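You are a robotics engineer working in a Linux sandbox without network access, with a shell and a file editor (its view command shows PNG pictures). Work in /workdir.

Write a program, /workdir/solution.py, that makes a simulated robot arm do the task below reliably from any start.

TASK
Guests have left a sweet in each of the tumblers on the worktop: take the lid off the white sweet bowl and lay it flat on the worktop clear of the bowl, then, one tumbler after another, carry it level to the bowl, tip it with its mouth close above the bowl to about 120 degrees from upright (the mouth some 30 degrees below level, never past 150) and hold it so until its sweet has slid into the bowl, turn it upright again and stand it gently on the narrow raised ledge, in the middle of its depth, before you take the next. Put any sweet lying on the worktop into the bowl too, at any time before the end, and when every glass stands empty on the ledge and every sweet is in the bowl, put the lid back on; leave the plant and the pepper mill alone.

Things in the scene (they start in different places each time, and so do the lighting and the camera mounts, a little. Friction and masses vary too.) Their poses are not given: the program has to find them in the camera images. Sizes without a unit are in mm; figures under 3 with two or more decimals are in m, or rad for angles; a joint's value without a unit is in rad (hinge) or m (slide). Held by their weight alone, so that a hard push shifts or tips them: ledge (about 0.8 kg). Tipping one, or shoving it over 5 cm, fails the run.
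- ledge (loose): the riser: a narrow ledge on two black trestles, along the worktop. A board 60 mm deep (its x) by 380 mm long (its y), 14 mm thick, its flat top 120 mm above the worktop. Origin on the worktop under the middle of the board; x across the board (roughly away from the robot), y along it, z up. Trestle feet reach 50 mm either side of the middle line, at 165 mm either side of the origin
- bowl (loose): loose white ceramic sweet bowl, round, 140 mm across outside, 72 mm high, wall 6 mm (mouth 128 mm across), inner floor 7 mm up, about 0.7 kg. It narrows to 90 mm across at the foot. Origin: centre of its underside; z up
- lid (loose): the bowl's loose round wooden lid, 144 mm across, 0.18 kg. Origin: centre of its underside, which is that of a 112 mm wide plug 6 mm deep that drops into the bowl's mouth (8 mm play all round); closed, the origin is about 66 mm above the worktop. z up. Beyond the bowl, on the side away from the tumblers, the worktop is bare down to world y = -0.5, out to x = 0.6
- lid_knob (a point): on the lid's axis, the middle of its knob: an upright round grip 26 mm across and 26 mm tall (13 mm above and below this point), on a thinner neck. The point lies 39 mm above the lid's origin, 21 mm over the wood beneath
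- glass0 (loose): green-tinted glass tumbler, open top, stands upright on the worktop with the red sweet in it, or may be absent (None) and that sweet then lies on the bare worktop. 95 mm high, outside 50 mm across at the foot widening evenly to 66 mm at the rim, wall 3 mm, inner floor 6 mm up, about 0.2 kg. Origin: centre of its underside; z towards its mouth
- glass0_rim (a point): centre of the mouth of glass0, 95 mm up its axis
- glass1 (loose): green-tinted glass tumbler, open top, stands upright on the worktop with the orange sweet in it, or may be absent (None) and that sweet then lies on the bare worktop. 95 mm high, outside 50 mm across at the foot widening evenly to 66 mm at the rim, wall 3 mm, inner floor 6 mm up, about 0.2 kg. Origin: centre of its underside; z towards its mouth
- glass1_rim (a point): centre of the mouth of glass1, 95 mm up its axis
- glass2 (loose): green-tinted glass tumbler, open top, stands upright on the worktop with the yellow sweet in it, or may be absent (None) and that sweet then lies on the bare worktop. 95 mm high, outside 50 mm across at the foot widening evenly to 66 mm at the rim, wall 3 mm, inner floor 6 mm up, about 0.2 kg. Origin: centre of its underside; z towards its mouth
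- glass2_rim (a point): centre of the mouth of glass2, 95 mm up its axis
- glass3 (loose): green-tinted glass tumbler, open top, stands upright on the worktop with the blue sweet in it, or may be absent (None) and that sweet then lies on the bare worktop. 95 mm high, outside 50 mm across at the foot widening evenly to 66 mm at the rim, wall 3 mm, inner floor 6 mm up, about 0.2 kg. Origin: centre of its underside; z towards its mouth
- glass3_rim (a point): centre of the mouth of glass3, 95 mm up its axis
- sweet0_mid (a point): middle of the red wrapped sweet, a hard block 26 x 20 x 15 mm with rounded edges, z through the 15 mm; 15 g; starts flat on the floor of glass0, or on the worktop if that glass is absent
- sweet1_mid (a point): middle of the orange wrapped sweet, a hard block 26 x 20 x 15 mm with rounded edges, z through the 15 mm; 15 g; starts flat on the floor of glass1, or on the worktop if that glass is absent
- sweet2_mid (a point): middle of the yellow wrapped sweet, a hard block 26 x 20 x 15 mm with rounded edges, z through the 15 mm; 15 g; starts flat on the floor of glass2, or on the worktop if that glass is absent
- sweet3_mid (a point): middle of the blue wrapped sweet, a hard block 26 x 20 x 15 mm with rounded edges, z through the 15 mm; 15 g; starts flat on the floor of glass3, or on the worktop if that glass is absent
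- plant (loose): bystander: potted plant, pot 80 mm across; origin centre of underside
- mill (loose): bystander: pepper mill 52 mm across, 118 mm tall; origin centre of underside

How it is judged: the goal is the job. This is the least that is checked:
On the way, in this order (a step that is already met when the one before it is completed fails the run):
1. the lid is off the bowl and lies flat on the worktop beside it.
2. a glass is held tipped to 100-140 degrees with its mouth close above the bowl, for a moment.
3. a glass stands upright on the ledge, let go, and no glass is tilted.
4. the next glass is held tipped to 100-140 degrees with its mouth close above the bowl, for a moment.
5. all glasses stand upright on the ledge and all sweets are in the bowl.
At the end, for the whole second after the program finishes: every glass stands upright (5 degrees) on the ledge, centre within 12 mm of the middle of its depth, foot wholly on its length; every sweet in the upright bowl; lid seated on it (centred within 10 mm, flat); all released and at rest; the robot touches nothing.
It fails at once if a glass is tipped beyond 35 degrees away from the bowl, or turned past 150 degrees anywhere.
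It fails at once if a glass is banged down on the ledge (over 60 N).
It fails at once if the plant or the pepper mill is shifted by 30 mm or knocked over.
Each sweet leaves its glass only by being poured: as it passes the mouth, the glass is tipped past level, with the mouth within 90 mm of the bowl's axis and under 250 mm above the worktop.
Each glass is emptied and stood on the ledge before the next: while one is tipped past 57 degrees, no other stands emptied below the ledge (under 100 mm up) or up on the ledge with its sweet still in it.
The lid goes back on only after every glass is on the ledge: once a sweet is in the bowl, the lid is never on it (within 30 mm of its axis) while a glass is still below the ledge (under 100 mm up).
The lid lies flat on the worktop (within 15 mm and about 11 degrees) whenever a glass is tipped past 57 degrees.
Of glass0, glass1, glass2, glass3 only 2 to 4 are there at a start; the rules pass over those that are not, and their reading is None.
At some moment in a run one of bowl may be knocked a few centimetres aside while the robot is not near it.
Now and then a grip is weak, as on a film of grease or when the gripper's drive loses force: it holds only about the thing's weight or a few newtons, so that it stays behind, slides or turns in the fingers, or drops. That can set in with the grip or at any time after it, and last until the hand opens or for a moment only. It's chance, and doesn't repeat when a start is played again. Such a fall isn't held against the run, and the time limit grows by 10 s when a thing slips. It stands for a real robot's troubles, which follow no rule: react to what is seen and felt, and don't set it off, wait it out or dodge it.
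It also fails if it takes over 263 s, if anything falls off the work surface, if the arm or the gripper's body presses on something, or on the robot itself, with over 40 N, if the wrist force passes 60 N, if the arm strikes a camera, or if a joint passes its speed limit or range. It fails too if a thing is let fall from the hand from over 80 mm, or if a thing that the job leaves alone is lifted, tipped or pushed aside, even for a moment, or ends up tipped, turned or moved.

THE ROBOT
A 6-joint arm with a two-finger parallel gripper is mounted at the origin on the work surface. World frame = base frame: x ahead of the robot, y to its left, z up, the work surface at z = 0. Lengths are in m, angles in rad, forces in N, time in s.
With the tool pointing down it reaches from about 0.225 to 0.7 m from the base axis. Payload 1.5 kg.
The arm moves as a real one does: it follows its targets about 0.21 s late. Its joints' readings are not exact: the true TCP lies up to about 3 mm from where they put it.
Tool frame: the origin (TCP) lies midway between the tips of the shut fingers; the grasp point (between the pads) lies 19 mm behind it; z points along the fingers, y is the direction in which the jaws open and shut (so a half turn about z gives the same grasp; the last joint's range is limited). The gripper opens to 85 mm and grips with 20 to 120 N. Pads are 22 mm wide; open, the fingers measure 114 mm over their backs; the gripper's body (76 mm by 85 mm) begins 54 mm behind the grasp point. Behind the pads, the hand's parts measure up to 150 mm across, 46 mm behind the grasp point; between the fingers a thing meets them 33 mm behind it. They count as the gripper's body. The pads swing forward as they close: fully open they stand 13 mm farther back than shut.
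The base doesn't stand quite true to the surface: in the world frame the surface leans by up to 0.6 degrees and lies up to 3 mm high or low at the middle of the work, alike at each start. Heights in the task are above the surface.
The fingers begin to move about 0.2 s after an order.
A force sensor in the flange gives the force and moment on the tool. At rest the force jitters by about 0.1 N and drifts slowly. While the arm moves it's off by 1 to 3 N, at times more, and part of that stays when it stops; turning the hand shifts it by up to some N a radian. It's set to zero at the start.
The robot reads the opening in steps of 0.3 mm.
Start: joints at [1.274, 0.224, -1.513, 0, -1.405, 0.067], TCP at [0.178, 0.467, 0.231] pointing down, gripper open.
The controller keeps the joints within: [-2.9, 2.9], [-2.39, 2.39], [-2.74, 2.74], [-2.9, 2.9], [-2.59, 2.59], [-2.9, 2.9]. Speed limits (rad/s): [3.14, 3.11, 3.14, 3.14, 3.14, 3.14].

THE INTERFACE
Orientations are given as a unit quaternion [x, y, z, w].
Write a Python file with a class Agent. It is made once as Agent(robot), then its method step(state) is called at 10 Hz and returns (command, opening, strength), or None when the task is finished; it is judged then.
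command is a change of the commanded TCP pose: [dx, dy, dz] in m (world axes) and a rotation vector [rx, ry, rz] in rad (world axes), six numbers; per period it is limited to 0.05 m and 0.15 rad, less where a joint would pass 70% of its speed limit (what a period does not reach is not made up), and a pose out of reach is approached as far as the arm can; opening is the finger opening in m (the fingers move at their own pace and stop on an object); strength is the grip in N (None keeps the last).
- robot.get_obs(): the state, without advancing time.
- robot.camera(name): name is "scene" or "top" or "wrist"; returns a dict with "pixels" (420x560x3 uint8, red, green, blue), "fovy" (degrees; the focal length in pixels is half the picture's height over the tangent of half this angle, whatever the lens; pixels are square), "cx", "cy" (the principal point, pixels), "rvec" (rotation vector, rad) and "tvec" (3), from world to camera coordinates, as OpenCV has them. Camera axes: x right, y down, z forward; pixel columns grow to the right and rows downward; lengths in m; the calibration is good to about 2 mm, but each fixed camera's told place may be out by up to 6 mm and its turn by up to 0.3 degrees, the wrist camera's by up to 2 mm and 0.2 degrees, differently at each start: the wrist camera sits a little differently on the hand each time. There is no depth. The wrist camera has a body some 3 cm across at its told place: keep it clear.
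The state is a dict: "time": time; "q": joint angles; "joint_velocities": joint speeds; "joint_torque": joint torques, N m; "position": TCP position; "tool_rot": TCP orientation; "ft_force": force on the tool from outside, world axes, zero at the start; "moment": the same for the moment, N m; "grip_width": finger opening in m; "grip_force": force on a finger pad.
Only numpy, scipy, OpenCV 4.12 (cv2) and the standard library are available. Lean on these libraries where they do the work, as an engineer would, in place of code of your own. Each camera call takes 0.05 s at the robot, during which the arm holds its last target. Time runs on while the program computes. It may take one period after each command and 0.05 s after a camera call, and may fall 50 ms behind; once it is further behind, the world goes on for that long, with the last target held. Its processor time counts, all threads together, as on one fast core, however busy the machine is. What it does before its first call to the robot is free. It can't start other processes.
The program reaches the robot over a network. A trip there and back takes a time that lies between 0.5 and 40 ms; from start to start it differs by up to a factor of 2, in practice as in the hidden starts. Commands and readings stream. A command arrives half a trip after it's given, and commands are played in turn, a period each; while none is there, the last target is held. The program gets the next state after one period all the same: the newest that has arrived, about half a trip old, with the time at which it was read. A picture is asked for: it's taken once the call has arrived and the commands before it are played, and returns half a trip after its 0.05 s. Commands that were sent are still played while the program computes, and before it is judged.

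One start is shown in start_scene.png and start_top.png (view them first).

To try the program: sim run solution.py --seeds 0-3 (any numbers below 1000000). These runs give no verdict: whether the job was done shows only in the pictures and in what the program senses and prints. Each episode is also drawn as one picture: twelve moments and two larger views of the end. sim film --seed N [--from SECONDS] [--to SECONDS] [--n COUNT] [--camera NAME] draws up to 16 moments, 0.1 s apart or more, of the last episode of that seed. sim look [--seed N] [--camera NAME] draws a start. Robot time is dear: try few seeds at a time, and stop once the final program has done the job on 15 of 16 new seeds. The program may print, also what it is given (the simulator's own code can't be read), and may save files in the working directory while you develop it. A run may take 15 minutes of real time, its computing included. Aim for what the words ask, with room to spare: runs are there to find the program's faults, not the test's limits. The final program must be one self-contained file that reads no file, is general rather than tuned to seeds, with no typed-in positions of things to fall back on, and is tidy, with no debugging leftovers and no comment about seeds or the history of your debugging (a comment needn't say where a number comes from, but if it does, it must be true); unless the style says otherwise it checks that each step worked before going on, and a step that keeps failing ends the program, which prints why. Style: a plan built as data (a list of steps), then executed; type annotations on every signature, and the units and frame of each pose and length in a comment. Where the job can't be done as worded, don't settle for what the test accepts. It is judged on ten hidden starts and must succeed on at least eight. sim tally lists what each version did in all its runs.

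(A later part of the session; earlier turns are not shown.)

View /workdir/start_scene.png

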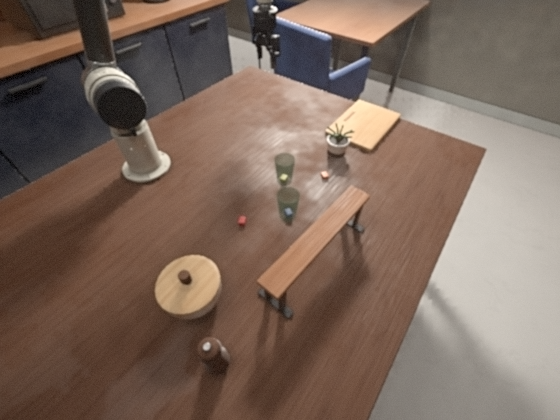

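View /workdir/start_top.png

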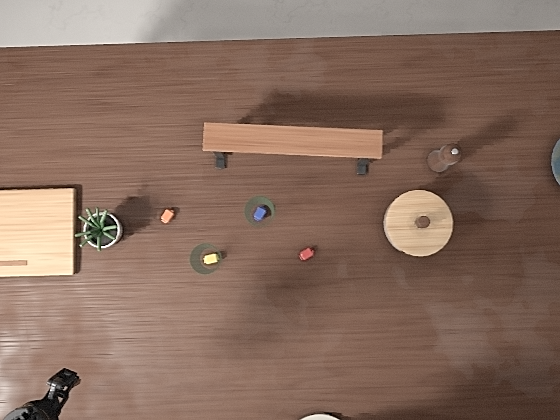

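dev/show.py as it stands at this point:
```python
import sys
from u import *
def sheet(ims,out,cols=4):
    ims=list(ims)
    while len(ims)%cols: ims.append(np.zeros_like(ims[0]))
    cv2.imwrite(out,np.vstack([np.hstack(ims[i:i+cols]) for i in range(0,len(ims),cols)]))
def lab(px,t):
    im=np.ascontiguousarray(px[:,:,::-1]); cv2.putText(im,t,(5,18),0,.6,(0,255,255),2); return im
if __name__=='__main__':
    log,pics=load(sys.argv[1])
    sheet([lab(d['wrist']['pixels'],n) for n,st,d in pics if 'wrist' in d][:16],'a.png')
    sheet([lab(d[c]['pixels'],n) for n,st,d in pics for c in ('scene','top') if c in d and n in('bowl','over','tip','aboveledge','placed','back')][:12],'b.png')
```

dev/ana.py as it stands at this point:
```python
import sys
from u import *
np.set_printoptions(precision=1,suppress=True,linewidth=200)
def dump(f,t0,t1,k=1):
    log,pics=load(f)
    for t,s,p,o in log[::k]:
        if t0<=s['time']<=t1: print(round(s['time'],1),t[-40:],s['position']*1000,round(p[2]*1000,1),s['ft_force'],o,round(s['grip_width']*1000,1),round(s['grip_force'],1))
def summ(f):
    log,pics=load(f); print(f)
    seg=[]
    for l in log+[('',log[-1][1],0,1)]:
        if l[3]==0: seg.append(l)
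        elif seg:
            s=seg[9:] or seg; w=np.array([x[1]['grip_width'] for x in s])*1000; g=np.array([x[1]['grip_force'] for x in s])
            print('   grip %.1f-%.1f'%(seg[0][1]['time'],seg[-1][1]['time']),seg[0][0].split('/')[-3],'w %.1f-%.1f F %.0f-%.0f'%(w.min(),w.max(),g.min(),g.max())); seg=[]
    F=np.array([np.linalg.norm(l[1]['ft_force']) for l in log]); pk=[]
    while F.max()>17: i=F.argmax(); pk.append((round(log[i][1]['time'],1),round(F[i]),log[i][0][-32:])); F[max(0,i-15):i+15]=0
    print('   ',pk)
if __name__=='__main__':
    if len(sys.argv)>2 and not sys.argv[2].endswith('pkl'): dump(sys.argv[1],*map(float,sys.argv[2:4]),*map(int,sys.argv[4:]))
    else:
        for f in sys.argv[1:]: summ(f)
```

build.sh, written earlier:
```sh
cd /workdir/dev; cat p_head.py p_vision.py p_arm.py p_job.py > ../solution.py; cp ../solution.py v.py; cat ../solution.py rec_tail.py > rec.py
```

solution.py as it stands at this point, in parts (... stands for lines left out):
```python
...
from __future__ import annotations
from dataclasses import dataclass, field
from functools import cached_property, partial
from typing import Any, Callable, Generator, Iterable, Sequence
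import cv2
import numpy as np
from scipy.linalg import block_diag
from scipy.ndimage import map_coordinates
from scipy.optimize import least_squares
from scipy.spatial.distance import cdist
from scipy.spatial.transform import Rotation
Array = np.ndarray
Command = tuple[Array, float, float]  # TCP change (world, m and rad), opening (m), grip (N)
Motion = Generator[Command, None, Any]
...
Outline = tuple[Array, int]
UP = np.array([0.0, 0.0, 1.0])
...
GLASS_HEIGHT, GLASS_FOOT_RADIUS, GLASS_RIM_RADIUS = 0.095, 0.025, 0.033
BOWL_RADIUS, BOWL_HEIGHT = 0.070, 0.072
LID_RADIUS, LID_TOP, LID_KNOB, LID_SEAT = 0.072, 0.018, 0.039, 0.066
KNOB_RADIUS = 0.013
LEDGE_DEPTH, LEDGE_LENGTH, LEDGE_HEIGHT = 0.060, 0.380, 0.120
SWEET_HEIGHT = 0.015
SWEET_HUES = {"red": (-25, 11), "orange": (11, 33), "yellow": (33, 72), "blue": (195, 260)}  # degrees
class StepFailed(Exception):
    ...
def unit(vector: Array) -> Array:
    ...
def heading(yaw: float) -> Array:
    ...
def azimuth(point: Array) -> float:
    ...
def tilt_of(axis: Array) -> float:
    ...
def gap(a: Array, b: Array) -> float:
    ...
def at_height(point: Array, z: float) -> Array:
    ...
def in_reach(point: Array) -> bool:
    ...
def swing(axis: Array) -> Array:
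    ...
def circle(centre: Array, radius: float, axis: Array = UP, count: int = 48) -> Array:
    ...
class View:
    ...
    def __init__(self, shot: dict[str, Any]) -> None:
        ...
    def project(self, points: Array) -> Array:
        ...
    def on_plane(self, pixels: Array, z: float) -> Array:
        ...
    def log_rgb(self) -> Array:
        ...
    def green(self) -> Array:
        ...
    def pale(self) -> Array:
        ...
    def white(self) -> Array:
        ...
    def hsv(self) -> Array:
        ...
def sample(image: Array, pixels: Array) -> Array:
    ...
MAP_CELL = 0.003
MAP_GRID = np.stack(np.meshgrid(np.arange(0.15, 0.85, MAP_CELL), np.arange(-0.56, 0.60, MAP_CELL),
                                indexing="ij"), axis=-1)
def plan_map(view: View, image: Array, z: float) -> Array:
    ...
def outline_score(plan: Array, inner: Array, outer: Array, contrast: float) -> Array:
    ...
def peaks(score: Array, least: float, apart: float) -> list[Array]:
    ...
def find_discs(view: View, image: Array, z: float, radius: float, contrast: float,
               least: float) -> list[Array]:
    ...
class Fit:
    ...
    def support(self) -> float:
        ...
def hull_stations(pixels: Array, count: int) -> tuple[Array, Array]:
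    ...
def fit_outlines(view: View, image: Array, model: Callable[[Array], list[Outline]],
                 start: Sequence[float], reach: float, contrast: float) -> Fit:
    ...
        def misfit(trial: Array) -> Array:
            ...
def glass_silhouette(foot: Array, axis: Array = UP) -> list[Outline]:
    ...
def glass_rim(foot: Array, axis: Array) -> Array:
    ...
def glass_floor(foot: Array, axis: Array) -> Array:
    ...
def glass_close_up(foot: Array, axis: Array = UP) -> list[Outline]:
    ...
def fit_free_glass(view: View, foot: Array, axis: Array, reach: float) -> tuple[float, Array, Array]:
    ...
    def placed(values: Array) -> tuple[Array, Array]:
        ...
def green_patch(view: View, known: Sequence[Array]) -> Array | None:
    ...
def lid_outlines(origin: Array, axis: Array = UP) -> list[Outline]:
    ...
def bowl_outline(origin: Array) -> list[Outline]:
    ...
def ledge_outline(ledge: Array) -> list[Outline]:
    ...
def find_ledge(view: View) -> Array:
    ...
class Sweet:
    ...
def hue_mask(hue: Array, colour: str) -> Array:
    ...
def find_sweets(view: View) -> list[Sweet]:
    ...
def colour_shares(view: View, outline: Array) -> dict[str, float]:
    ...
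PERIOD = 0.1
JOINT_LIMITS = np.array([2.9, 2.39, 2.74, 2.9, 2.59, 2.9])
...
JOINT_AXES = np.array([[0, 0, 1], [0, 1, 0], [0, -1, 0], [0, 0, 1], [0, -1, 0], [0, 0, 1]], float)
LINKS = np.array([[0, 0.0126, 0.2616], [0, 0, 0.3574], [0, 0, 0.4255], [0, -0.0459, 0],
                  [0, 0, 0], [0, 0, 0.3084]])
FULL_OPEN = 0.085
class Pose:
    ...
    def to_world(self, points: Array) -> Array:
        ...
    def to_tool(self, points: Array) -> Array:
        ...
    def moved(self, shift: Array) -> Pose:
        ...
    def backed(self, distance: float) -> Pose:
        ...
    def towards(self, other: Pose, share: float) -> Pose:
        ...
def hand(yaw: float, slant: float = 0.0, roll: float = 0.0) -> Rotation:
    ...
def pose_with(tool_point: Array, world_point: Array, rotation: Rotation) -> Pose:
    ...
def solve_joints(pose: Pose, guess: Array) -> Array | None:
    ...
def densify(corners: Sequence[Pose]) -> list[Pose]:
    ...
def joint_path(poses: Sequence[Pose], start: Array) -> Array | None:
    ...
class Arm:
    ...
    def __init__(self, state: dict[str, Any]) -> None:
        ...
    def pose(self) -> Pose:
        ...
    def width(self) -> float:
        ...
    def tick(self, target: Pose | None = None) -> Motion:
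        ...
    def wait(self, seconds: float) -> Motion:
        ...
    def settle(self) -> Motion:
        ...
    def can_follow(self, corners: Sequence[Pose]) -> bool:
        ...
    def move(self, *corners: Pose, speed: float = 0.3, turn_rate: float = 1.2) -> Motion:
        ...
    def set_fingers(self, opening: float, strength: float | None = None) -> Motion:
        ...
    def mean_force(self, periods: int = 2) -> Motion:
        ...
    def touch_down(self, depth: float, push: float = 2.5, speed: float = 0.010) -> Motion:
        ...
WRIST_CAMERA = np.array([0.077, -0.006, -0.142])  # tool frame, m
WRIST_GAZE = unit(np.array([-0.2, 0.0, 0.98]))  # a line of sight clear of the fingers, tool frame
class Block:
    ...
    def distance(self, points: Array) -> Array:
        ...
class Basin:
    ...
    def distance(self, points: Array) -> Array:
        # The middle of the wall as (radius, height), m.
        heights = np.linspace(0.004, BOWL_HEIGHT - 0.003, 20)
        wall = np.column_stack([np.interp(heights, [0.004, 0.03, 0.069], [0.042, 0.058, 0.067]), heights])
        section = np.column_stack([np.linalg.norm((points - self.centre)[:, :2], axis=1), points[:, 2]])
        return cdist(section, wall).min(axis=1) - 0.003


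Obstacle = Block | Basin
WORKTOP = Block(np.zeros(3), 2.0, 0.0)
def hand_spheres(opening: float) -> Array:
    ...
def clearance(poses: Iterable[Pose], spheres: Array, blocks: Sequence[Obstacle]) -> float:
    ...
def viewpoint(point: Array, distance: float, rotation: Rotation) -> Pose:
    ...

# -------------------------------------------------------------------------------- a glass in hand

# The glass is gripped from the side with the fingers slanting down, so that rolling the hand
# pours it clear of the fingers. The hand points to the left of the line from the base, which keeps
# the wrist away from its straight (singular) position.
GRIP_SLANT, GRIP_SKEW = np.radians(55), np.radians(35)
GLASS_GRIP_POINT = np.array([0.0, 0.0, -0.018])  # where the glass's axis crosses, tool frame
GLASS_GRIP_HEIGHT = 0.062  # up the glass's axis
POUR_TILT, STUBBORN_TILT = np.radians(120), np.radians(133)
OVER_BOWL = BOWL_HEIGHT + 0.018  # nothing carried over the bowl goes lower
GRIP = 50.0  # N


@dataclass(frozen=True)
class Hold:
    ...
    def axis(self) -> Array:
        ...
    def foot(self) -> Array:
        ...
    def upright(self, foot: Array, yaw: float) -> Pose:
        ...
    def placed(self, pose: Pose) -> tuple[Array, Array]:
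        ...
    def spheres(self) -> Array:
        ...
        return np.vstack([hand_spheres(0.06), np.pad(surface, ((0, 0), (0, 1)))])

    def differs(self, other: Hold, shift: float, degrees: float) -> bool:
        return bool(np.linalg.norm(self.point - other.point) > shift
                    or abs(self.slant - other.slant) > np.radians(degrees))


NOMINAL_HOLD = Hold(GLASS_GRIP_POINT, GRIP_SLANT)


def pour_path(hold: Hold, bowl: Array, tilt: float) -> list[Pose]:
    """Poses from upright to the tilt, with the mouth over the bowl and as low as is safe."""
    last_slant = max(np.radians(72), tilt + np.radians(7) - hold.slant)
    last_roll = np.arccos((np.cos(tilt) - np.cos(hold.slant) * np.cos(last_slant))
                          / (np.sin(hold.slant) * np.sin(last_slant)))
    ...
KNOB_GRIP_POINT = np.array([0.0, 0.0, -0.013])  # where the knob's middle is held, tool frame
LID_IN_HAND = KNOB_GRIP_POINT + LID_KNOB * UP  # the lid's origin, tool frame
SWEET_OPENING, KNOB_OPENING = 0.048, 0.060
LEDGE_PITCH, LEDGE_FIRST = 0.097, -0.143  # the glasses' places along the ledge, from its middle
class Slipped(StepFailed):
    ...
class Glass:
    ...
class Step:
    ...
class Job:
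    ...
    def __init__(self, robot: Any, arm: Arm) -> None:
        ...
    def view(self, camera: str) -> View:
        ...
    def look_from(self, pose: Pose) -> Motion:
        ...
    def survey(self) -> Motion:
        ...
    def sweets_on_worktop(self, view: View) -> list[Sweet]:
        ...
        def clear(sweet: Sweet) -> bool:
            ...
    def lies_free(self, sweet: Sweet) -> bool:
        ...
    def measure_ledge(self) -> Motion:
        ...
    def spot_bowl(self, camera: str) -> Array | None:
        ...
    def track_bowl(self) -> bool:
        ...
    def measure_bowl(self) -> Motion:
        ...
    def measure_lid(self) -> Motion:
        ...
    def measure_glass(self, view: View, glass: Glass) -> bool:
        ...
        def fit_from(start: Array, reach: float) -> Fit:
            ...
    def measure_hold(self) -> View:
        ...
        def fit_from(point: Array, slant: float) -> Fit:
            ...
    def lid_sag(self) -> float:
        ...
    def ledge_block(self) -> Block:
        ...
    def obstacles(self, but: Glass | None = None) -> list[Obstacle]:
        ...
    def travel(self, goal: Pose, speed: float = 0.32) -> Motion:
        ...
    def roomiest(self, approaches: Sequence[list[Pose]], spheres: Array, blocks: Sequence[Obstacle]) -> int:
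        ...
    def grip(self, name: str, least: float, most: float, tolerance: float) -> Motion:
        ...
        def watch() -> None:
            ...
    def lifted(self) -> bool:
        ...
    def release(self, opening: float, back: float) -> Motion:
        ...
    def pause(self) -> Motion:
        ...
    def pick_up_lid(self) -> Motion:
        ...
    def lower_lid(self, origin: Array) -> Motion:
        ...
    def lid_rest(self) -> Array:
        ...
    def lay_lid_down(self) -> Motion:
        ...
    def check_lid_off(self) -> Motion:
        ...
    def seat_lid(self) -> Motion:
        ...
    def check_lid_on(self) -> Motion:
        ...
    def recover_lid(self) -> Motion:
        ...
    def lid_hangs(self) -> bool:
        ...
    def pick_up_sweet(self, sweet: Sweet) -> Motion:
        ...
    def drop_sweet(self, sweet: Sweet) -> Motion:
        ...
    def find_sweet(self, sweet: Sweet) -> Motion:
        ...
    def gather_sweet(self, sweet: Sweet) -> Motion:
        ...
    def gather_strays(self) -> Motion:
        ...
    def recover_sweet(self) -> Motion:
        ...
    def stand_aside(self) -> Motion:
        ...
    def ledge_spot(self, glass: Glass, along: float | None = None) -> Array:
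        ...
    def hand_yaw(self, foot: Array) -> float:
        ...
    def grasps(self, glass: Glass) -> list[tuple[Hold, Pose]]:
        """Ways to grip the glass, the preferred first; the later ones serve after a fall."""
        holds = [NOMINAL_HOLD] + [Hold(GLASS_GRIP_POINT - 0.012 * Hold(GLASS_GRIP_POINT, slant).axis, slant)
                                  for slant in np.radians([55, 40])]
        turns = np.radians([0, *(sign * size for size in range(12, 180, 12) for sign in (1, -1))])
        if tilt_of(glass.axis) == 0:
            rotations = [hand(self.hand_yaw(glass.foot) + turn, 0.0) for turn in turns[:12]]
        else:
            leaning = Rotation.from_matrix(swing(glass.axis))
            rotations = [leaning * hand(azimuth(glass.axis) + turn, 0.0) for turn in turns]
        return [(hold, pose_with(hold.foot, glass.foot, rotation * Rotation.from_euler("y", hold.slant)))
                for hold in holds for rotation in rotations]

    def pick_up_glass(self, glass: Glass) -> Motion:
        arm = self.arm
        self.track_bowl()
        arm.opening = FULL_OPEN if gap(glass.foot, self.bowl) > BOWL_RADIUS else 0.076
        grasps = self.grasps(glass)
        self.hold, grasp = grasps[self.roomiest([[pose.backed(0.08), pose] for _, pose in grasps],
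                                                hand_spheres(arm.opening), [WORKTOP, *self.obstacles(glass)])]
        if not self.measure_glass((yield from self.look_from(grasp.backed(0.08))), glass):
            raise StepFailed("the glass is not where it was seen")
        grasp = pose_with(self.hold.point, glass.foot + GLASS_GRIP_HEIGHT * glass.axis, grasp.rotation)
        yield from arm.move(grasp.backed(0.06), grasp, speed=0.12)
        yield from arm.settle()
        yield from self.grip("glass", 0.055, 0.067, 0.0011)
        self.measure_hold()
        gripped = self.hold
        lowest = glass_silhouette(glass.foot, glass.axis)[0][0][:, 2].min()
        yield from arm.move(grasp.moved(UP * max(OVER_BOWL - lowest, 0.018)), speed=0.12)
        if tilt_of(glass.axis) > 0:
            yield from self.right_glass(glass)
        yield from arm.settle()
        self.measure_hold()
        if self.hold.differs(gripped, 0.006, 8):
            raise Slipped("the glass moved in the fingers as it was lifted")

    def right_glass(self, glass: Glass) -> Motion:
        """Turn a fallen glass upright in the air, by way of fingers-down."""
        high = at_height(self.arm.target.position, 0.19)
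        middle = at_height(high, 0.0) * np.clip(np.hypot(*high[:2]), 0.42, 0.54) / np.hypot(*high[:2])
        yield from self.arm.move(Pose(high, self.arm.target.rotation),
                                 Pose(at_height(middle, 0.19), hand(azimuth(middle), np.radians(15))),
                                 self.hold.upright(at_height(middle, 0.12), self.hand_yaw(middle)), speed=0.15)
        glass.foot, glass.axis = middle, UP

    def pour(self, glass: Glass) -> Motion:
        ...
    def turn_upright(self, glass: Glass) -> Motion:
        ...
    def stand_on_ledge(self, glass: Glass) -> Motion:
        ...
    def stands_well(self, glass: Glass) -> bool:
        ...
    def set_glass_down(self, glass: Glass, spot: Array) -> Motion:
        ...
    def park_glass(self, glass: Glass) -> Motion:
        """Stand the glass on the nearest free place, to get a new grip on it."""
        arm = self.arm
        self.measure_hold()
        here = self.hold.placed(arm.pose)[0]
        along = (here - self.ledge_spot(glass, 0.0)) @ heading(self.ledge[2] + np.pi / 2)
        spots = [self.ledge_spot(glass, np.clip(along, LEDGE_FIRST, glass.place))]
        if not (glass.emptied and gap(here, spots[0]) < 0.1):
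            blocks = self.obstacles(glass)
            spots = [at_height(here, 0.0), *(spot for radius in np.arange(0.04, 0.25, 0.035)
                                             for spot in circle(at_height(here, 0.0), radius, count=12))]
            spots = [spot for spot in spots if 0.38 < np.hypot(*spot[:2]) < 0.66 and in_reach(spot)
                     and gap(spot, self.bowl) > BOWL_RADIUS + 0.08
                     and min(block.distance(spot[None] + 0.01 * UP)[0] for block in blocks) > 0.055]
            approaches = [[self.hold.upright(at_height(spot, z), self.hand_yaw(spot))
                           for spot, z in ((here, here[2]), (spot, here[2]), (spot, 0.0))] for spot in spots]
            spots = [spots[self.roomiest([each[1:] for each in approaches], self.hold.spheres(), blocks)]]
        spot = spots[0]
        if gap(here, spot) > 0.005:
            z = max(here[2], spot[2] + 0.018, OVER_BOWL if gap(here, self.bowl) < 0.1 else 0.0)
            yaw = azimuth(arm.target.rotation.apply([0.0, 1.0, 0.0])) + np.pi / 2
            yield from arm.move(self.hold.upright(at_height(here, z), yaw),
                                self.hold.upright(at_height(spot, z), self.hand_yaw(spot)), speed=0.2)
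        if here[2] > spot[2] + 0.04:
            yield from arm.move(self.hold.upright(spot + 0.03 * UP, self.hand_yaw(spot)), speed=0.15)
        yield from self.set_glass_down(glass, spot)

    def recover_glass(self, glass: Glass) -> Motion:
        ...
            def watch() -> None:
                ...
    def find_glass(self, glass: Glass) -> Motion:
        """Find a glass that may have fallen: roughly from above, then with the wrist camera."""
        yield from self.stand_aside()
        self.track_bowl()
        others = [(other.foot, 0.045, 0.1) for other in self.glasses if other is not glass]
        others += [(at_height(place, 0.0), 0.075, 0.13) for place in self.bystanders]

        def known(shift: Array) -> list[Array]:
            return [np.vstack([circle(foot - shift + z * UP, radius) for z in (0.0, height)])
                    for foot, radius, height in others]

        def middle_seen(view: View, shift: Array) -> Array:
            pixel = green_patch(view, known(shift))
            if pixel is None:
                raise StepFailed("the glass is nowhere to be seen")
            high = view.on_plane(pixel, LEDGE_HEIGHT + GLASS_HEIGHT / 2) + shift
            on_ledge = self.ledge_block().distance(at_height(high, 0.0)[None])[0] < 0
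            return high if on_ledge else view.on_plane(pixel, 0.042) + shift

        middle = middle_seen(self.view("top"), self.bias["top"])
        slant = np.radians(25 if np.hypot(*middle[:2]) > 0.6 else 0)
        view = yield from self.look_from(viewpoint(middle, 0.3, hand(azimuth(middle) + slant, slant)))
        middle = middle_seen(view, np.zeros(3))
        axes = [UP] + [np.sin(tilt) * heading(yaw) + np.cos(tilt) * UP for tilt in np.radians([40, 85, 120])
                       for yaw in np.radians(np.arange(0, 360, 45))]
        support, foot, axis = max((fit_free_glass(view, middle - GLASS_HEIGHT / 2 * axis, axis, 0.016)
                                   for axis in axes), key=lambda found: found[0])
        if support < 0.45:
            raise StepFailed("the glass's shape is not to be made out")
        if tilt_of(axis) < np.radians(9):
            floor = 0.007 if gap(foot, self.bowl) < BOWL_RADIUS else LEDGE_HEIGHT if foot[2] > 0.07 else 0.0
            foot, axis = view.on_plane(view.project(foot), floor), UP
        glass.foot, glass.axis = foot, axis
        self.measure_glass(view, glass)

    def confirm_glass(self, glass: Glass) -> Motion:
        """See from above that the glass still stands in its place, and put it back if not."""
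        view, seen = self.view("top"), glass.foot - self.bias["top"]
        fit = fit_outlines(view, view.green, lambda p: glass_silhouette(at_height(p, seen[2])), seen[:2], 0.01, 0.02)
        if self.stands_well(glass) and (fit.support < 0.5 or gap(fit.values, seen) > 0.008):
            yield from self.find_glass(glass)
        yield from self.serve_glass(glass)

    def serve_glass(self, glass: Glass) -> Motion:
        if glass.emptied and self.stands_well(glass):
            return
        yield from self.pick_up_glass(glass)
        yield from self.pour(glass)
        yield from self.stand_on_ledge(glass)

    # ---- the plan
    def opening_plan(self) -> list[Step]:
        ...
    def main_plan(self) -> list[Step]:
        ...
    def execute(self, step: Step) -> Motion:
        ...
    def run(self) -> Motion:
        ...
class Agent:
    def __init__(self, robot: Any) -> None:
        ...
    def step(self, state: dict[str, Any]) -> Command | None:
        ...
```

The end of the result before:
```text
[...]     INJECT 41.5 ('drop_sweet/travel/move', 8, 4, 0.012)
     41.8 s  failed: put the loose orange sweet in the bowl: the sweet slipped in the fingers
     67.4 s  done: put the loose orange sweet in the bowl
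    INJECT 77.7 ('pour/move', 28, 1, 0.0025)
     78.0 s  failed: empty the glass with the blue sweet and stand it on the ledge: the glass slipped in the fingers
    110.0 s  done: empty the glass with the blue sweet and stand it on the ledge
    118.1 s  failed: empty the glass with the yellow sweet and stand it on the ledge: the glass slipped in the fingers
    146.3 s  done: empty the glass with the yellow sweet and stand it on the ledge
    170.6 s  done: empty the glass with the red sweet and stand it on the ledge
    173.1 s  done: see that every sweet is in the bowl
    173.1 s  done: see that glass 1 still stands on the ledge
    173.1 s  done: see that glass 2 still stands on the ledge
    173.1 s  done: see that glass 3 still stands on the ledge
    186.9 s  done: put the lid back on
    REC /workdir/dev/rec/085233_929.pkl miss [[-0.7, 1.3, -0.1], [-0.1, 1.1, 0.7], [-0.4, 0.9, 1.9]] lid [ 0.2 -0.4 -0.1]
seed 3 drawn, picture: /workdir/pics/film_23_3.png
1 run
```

```bash
cd /workdir/dev; cat > pk.py <<'E'
from show import *
log,pics=load(sys.argv[1]); t0,t1=map(float,sys.argv[2:4]); out=sys.argv[4] if len(sys.argv)>4 else 'a.png'
sheet([lab(list(d.values())[0]['pixels'],'%.1f %s'%(st['time'],n)) for n,st,d in pics if t0<=st['time']<=t1 and 'spot_bowl' not in n][:8],out)
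E
python3 pk.py rec/085050_719.pkl 64 95 a.png; python3 pk.py rec/085108_489.pkl 66 82 b.png; python3 ana.py rec/085233_929.pkl 116.6 124 2; cd ..; sim film --seed 2 --from 69 --to 72 --n 8
```

View /workdir/dev/a.png

View /workdir/dev/b.png

```text
116.7 serve_glass/pour/move [430.6 257.4 143.5] 141.8 [ 0.1  0.1 -2.7] 0.0 60.0 53.8
116.9 serve_glass/pour/move [430.8 243.1 144.1] 142.0 [ 0.1 -0.  -1.3] 0.0 60.0 53.8
117.1 serve_glass/pour/move [428.8 211.7 143.6] 142.1 [ 0.1 -0.6 -2. ] 0.0 60.0 53.8
117.3 serve_glass/pour/move [427.  173.6 143.9] 142.3 [ 1.  -0.4 -2. ] 0.0 60.0 53.8
117.5 serve_glass/pour/move [424.9 134.5 144.1] 142.5 [ 0.5  0.1 -1.9] 0.0 60.0 53.8
117.7 serve_glass/pour/move [422.8  95.2 144.3] 142.6 [ 0.4 -0.3 -2.7] 0.0 60.0 53.8
117.9 serve_glass/pour/move [420.7  55.9 144.5] 142.8 [-0.  -0.4 -1.7] 0.0 60.0 53.8
118.1 recover_glass/settle/wait [418.6  16.5 144.6] 142.9 [-1.2 -3.7 -1.6] 0.0 58.3 53.0
118.3 recover_glass/settle/wait [416.4 -17.7 144.8] 142.9 [-0.1 -1.1 -1.5] 0.0 58.3 53.3
118.5 recover_glass/settle [415.4 -25.9 144.9] 142.9 [ 0.1 -0.6 -1.6] 0.0 58.3 53.3
118.8 recover_glass/park_glass/move [415.3 -27.1 144.9] 139.4 [ 0.4 -0.4 -1.3] 0.0 58.3 53.3
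119.0 recover_glass/park_glass/move [413.8 -27.1 142. ] 123.8 [-0.2 -0.3 -1.6] 0.0 58.3 53.2
119.2 recover_glass/park_glass/move [413.6 -27.3 133.7] 100.6 [ 0.1 -0.8 -1.4] 0.0 58.3 53.3
119.4 recover_glass/park_glass/move [412.  -27.8 114.6] 85.0 [ 0.9 -1.4 -2.1] 0.0 58.3 53.3
119.6 recover_glass/park_glass/move [409.9 -28.5  94. ] 81.5 [ 0.1 -0.9 -2.2] 0.0 58.3 53.3
119.8 ss/park_glass/set_glass_down/settle/wait [408.2 -28.3  82.9] 81.5 [ 0.  -1.6 -2.5] 0.0 58.3 53.3
120.0 r_glass/park_glass/set_glass_down/settle [408.6 -28.3  81.6] 81.5 [-0.1 -1.1 -1.4] 0.0 58.3 53.3
120.2 ver_glass/park_glass/set_glass_down/move [408.7 -28.3  81.5] 81.2 [-0.3 -0.9 -2. ] 0.0 58.3 53.3
120.5 ver_glass/park_glass/set_glass_down/move [409.6 -29.3  81.8] 76.1 [-0.3 -0.7 -1.9] 0.0 58.3 53.3
120.7 ver_glass/park_glass/set_glass_down/move [410.  -29.6  79.9] 66.1 [ 0.2  0.2 -1.5] 0.0 58.3 53.3
120.9 ver_glass/park_glass/set_glass_down/move [410.  -29.7  72.3] 61.0 [-0.  -0.4 -1.8] 0.0 58.3 53.3
121.1 ss/park_glass/set_glass_down/settle/wait [409.8 -29.6  64.2] 60.6 [-0.3 -0.8 -2.4] 0.0 58.3 53.3
121.3 ss/park_glass/set_glass_down/settle/wait [409.9 -29.7  61.6] 60.6 [-0.6 -0.5 -2.2] 0.0 58.3 53.3
121.5 ass/set_glass_down/touch_down/mean_force [410.  -29.7  61.4] 60.6 [-0.8 -0.4 -1.8] 0.0 58.3 53.3
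121.7 ass/park_glass/set_glass_down/touch_down [410.  -29.7  61.3] 58.6 [-0.4 -0.6 -1.9] 0.0 58.3 53.3
121.9 ass/park_glass/set_glass_down/touch_down [410.  -29.8  60.3] 56.6 [-0.2 -0.5 -1.4] 0.0 58.3 53.3
122.1 ass/park_glass/set_glass_down/touch_down [409.9 -29.7  58.3] 54.6 [-0.2 -1.  -1.4] 0.0 58.3 53.3
122.3 ass/park_glass/set_glass_down/touch_down [409.9 -29.8  56.3] 52.6 [ 0.5 -0.7 -1.6] 0.0 58.3 53.3
122.5 ass/park_glass/set_glass_down/touch_down [410.  -29.6  54.5] 50.6 [ 0.1 -0.4 -1.8] 0.0 58.3 53.3
122.7 /set_glass_down/release/set_fingers/wait [410.8 -29.4  54.2] 54.2 [-2.1 -1.   9.3] 0.085 58.3 53.2
122.9 /set_glass_down/release/set_fingers/wait [411.  -29.5  54.2] 54.2 [-1.1 -1.9  6.5] 0.085 58.3 53.3
123.1 glass/set_glass_down/release/set_fingers [411.2 -29.9  55.4] 54.2 [-0.6 -1.   0.2] 0.085 82.2 0.0
123.3 s/park_glass/set_glass_down/release/move [411.2 -30.8  55.5] 54.5 [-0.3 -1.   0.1] 0.085 85.0 0.0
123.5 s/park_glass/set_glass_down/release/move [410.9 -30.9  55.5] 59.3 [ 0.1 -1.5  0.2] 0.085 85.0 0.0
123.7 s/park_glass/set_glass_down/release/move [406.2 -32.4  55.7] 70.4 [-0.7 -0.5 -0.5] 0.085 85.0 0.0
123.9 s/park_glass/set_glass_down/release/move [393.5 -39.8  63.7] 83.0 [ 0.3 -1.6  0.5] 0.085 85.0 0.0
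picture: /workdir/pics/part_0_2.png
```

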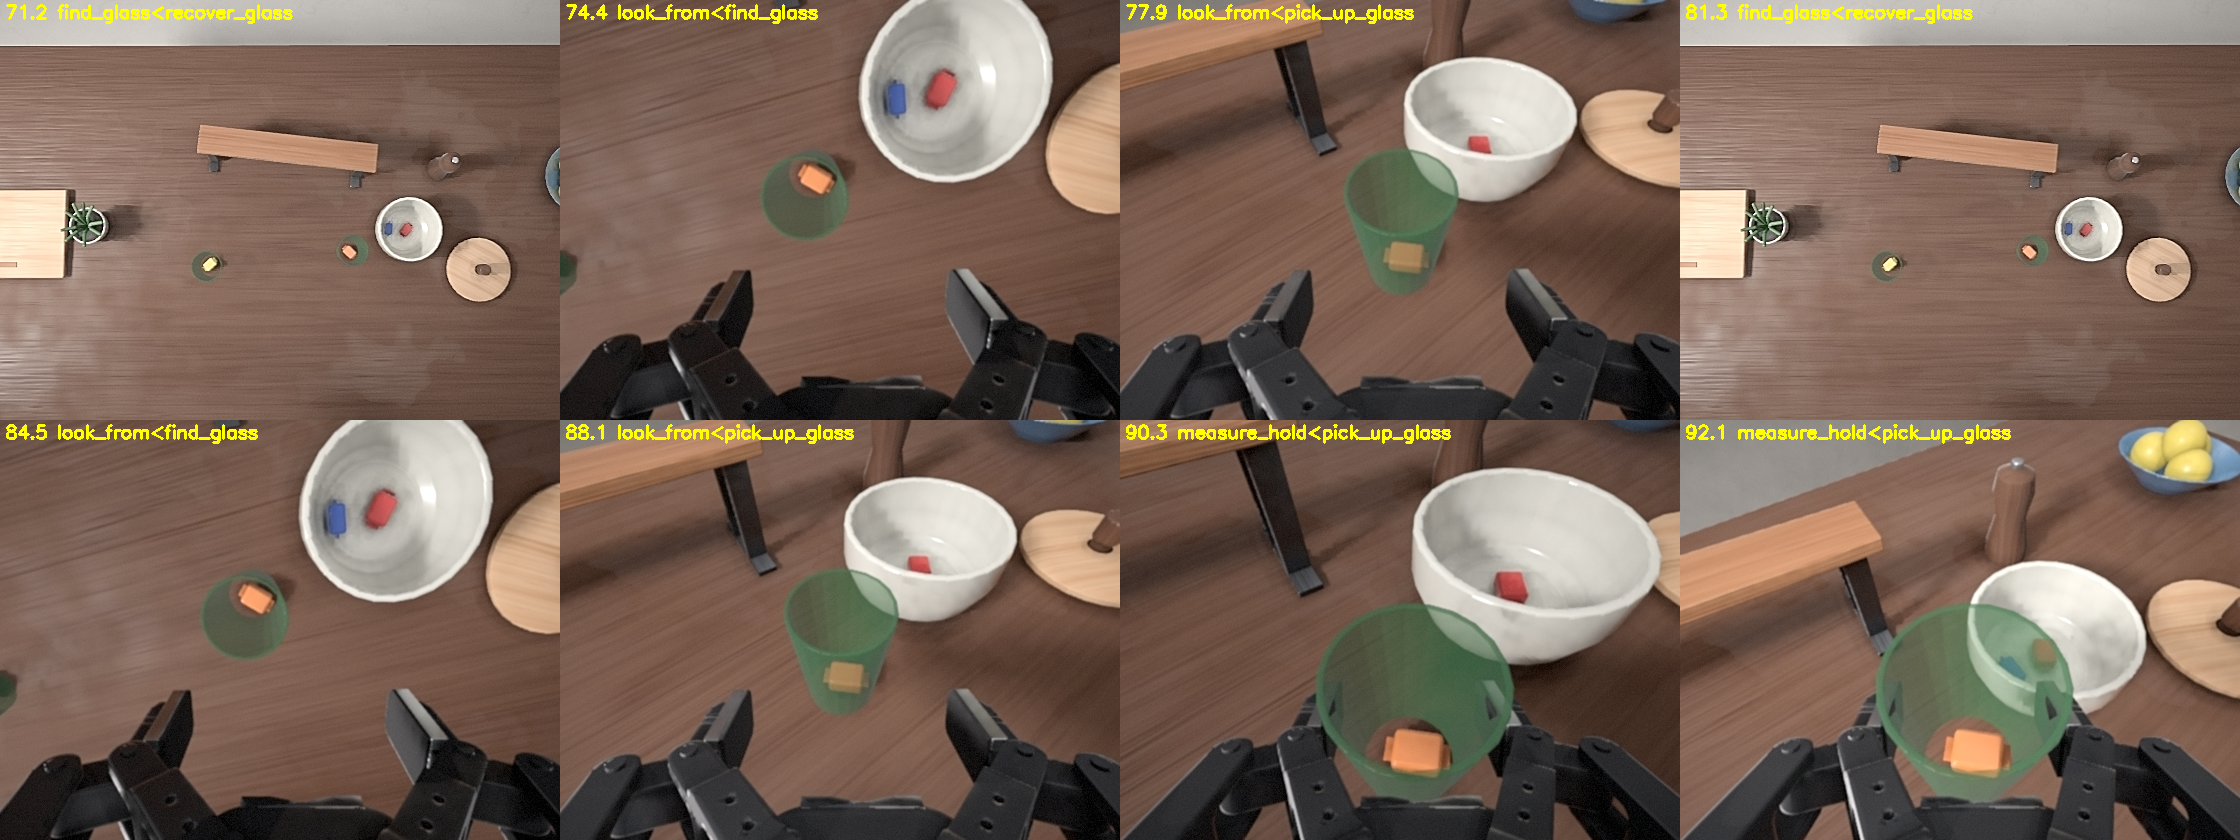

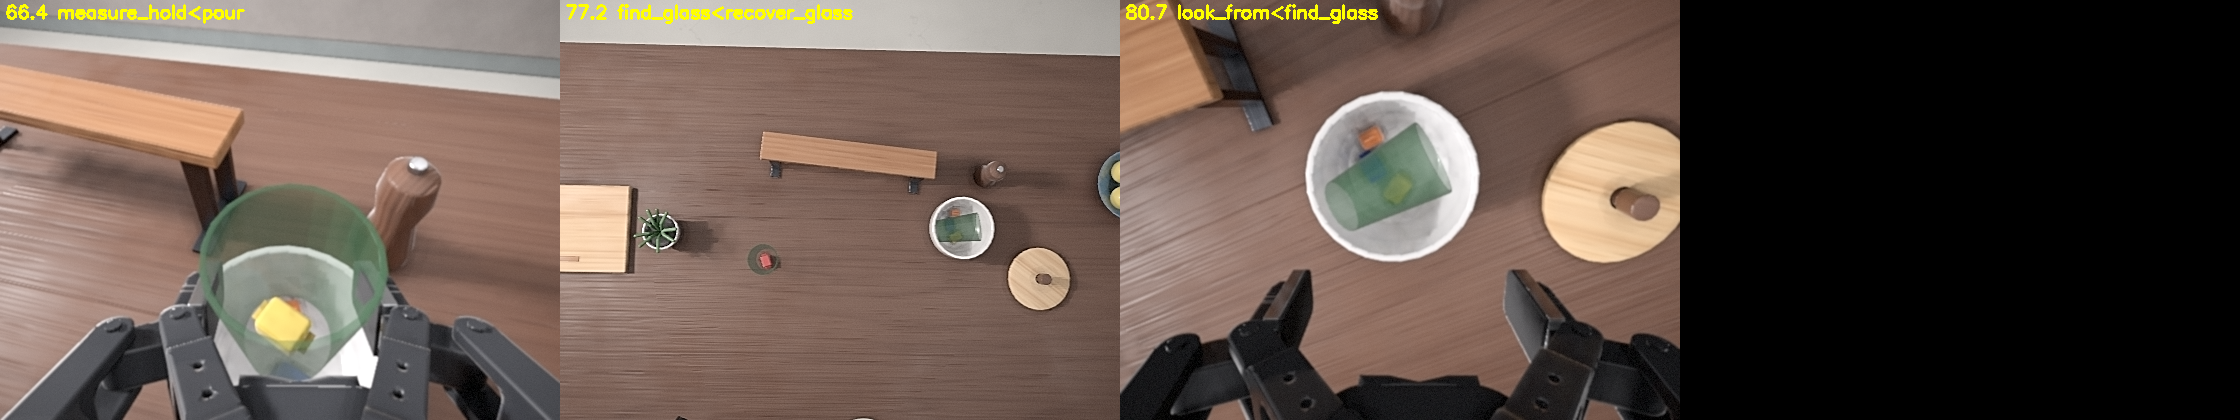

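```bash
cd /workdir/dev; cat > ed.py <<'E'
def sub(s,a,b):
    assert s.count(a)==1,(a,s.count(a)); return s.replace(a,b)
def between(s,a,b,new):
    i=s.index(a); j=s.index(b,i); return s[:i]+new+s[j:]
E
python3 - <<'E'
from ed import *
s=open('p_job.py').read()
s=sub(s,"np.interp(heights, [0.004, 0.03, 0.069], [0.042, 0.058, 0.067]), heights])","np.interp(heights, [0.004, 0.015, 0.035, 0.069], [0.042, 0.053, 0.062, 0.067]),\n                                heights])")
s=sub(s,'''NOMINAL_HOLD = Hold(GLASS_GRIP_POINT, GRIP_SLANT)
''','''def planned_hold(slant: float, height: float, depth: float) -> Hold:
    """The hold whose fingers cross the glass's axis at this height, depth (m) behind the TCP."""
    axis = Hold(np.zeros(3), slant).axis
    return Hold(-depth * UP + (GLASS_GRIP_HEIGHT - height) * axis, slant)


NOMINAL_HOLD = planned_hold(GRIP_SLANT, GLASS_GRIP_HEIGHT, 0.018)
# For a fallen glass: higher and steeper ones if it stands hemmed in, squarer ones if it lies.
STANDING_HOLDS = [NOMINAL_HOLD, planned_hold(GRIP_SLANT, 0.075, 0.018), planned_hold(np.radians(25), 0.075, 0.016)]
LYING_HOLDS = [NOMINAL_HOLD, *(planned_hold(np.radians(slant), height, 0.012)
                               for slant, height in ((72, 0.05), (55, 0.05), (72, 0.065), (30, 0.075)))]
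''')
s=sub(s,"GLASS_GRIP_POINT = np.array([0.0, 0.0, -0.018])  # where the glass's axis crosses, tool frame\n","")
s=between(s,"        holds = [NOMINAL_HOLD] + ","        return [(hold, pose_with(",'''        if tilt_of(glass.axis) == 0:
            holds = STANDING_HOLDS
            rotations = [hand(self.hand_yaw(glass.foot) + turn) for turn in np.radians([0, 12, -10, 24, -18, 40, 60])]
        else:
            holds = LYING_HOLDS
            rotations = [Rotation.from_matrix(swing(glass.axis)) * hand(azimuth(glass.axis) + turn)
                         for turn in np.radians([0, 15, -15, 30, -30, 45, -45])]
''')
s=sub(s,"BOWL_RADIUS else 0.076","BOWL_RADIUS else 0.074")
s=sub(s,'yield from self.grip("glass", 0.055, 0.067, 0.0011)','yield from self.grip("glass", 0.053, 0.067, 0.0011)')
s=sub(s,"np.clip(np.hypot(*high[:2]), 0.42, 0.54)","np.clip(np.hypot(*high[:2]), 0.42, 0.58)")
s=sub(s,'''        yield from self.pick_up_glass(glass)
        yield from self.pour(glass)''','''        yield from self.pick_up_glass(glass)
        if self.hold.differs(NOMINAL_HOLD, 0.018, 12):
            yield from self.park_glass(glass)
            yield from self.pick_up_glass(glass)
        yield from self.pour(glass)''')
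s=between(s,"            approaches = [[self.hold.upright(at_height(spot, z)","        spot = spots[0]",'''            approaches = [[self.hold.upright(at_height(spot, z), self.hand_yaw(spot)) for z in (here[2], 0.0)]
                          for spot in spots]
            spots = [spots[self.roomiest(approaches, self.hold.spheres(), blocks)]]
''')
s=between(s,"        middle = middle_seen(view, np.zeros(3))","    def confirm_glass",'''        middle = middle_seen(view, np.zeros(3))
        floor = LEDGE_HEIGHT if middle[2] > LEDGE_HEIGHT else 0.007 if gap(middle, self.bowl) < BOWL_RADIUS else 0.0
        standing = fit_outlines(view, view.green, lambda p: glass_close_up(at_height(p, floor))[:2],
                                middle[:2], 0.016, 0.025)
        axes = [np.sin(tilt) * heading(yaw) + np.cos(tilt) * UP for tilt in np.radians([25, 70, 115])
                for yaw in np.radians(np.arange(0, 360, 45))]
        support, foot, axis = max((fit_free_glass(view, middle - GLASS_HEIGHT / 2 * axis, axis, 0.016)
                                   for axis in axes), key=lambda found: found[0])
        if standing.supports.mean() > support - 0.12:
            support, foot, axis = standing.supports.mean(), at_height(standing.values, floor), UP
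        if support < 0.45:
            raise StepFailed("the glass's shape is not to be made out")
        glass.foot, glass.axis = foot, axis

''')
open('p_job.py','w').write(s)
E
sh build.sh; cat > t6.py <<'E'
from show import *
from v import *
np.set_printoptions(precision=3,suppress=True,linewidth=170)
ims=[]
for f in sys.argv[1:]:
  log,pics=load(f)
  for n,st,d in pics:
    if n=='look_from<find_glass':
        v=View(d['wrist']); px=green_patch(v,[]); m=v.on_plane(px,.042)
        S=fit_outlines(v,v.green,lambda p:glass_close_up(at_height(p,0))[:2],m[:2],.016,.025)
        axes=[np.sin(t)*heading(y)+np.cos(t)*UP for t in np.radians([25,70,115]) for y in np.radians(np.arange(0,360,45))]
        r=sorted((fit_free_glass(v,m-.0475*a,a,.016) for a in axes),key=lambda x:-x[0])
        print(st['time'],S,*r[:4],sep='\n   ')
        im=lab(np.dstack([np.clip((v.green+.15)/.5*255,0,255).astype(np.uint8)]*3),n)
        for p in v.project(glass_silhouette(*r[0][1:])[0][0]): cv2.circle(im,tuple(np.rint(p).astype(int)),1,(0,0,255),-1)
        ims.append(im)
sheet(ims[:4],'a.png')
E
python3 t6.py rec/085050_719.pkl rec/085108_489.pkl
```

View /workdir/dev/a.png

```text
74.3833
   Fit(values=array([ 0.454, -0.093]), supports=array([0.787, 1.   ]))
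   (0.9625, array([ 0.426, -0.099,  0.006]), array([0.329, 0.063, 0.942]))
   (0.95, array([ 0.419, -0.072,  0.013]), array([ 0.404, -0.241,  0.882]))
   (0.925, array([ 0.417, -0.073,  0.013]), array([ 0.423, -0.227,  0.877]))
   (0.9125, array([ 0.442, -0.061,  0.01 ]), array([ 0.15 , -0.368,  0.918]))
84.5083
   Fit(values=array([ 0.454, -0.093]), supports=array([0.787, 0.975]))
   (0.96875, array([ 0.426, -0.099,  0.007]), array([0.329, 0.063, 0.942]))
   (0.95, array([ 0.418, -0.072,  0.014]), array([ 0.416, -0.24 ,  0.877]))
   (0.9437500000000001, array([ 0.441, -0.061,  0.01 ]), array([ 0.162, -0.368,  0.915]))
   (0.9375, array([ 0.417, -0.074,  0.013]), array([ 0.425, -0.22 ,  0.878]))
80.6583
   Fit(values=array([ 0.522, -0.214]), supports=array([0.25, 0.25]))
   (0.675, array([ 0.499, -0.159,  0.036]), array([ 0.142, -0.965,  0.22 ]))
   (0.66875, array([ 0.503, -0.157,  0.052]), array([ 0.076, -0.995, -0.067]))
   (0.55625, array([ 0.5  , -0.238,  0.04 ]), array([-0.078,  0.856, -0.511]))
   (0.53125, array([ 0.502, -0.251,  0.05 ]), array([-0.013,  0.947, -0.32 ]))
88.2667
   Fit(values=array([ 0.521, -0.214]), supports=array([0.2, 0.2]))
   (0.66875, array([ 0.501, -0.157,  0.048]), array([ 0.086, -0.995, -0.044]))
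   (0.6625, array([ 0.498, -0.159,  0.035]), array([ 0.144, -0.964,  0.224]))
   (0.54375, array([ 0.499, -0.24 ,  0.039]), array([-0.064,  0.874, -0.481]))
   (0.5, array([ 0.503, -0.249,  0.052]), array([-0.027,  0.93 , -0.367]))
95.9833
   Fit(values=array([ 0.522, -0.214]), supports=array([0.237, 0.237]))
   (0.65, array([ 0.499, -0.159,  0.035]), array([ 0.143, -0.964,  0.225]))
   (0.65, array([ 0.502, -0.157,  0.051]), array([ 0.078, -0.995, -0.059]))
   (0.5375000000000001, array([ 0.498, -0.24 ,  0.035]), array([-0.06 ,  0.891, -0.45 ]))
   (0.51875, array([ 0.477, -0.172, -0.036]), array([ 0.308, -0.542,  0.782]))
103.7167
   Fit(values=array([ 0.522, -0.214]), supports=array([0.237, 0.237]))
   (0.7375, array([ 0.5  , -0.159,  0.041]), array([ 0.121, -0.985,  0.122]))
   (0.5875, array([ 0.499, -0.156,  0.041]), array([ 0.104, -0.994,  0.035]))
   (0.55, array([ 0.5  , -0.239,  0.041]), array([-0.074,  0.861, -0.504]))
   (0.4875, array([ 0.503, -0.25 ,  0.051]), array([-0.023,  0.936, -0.352]))
```

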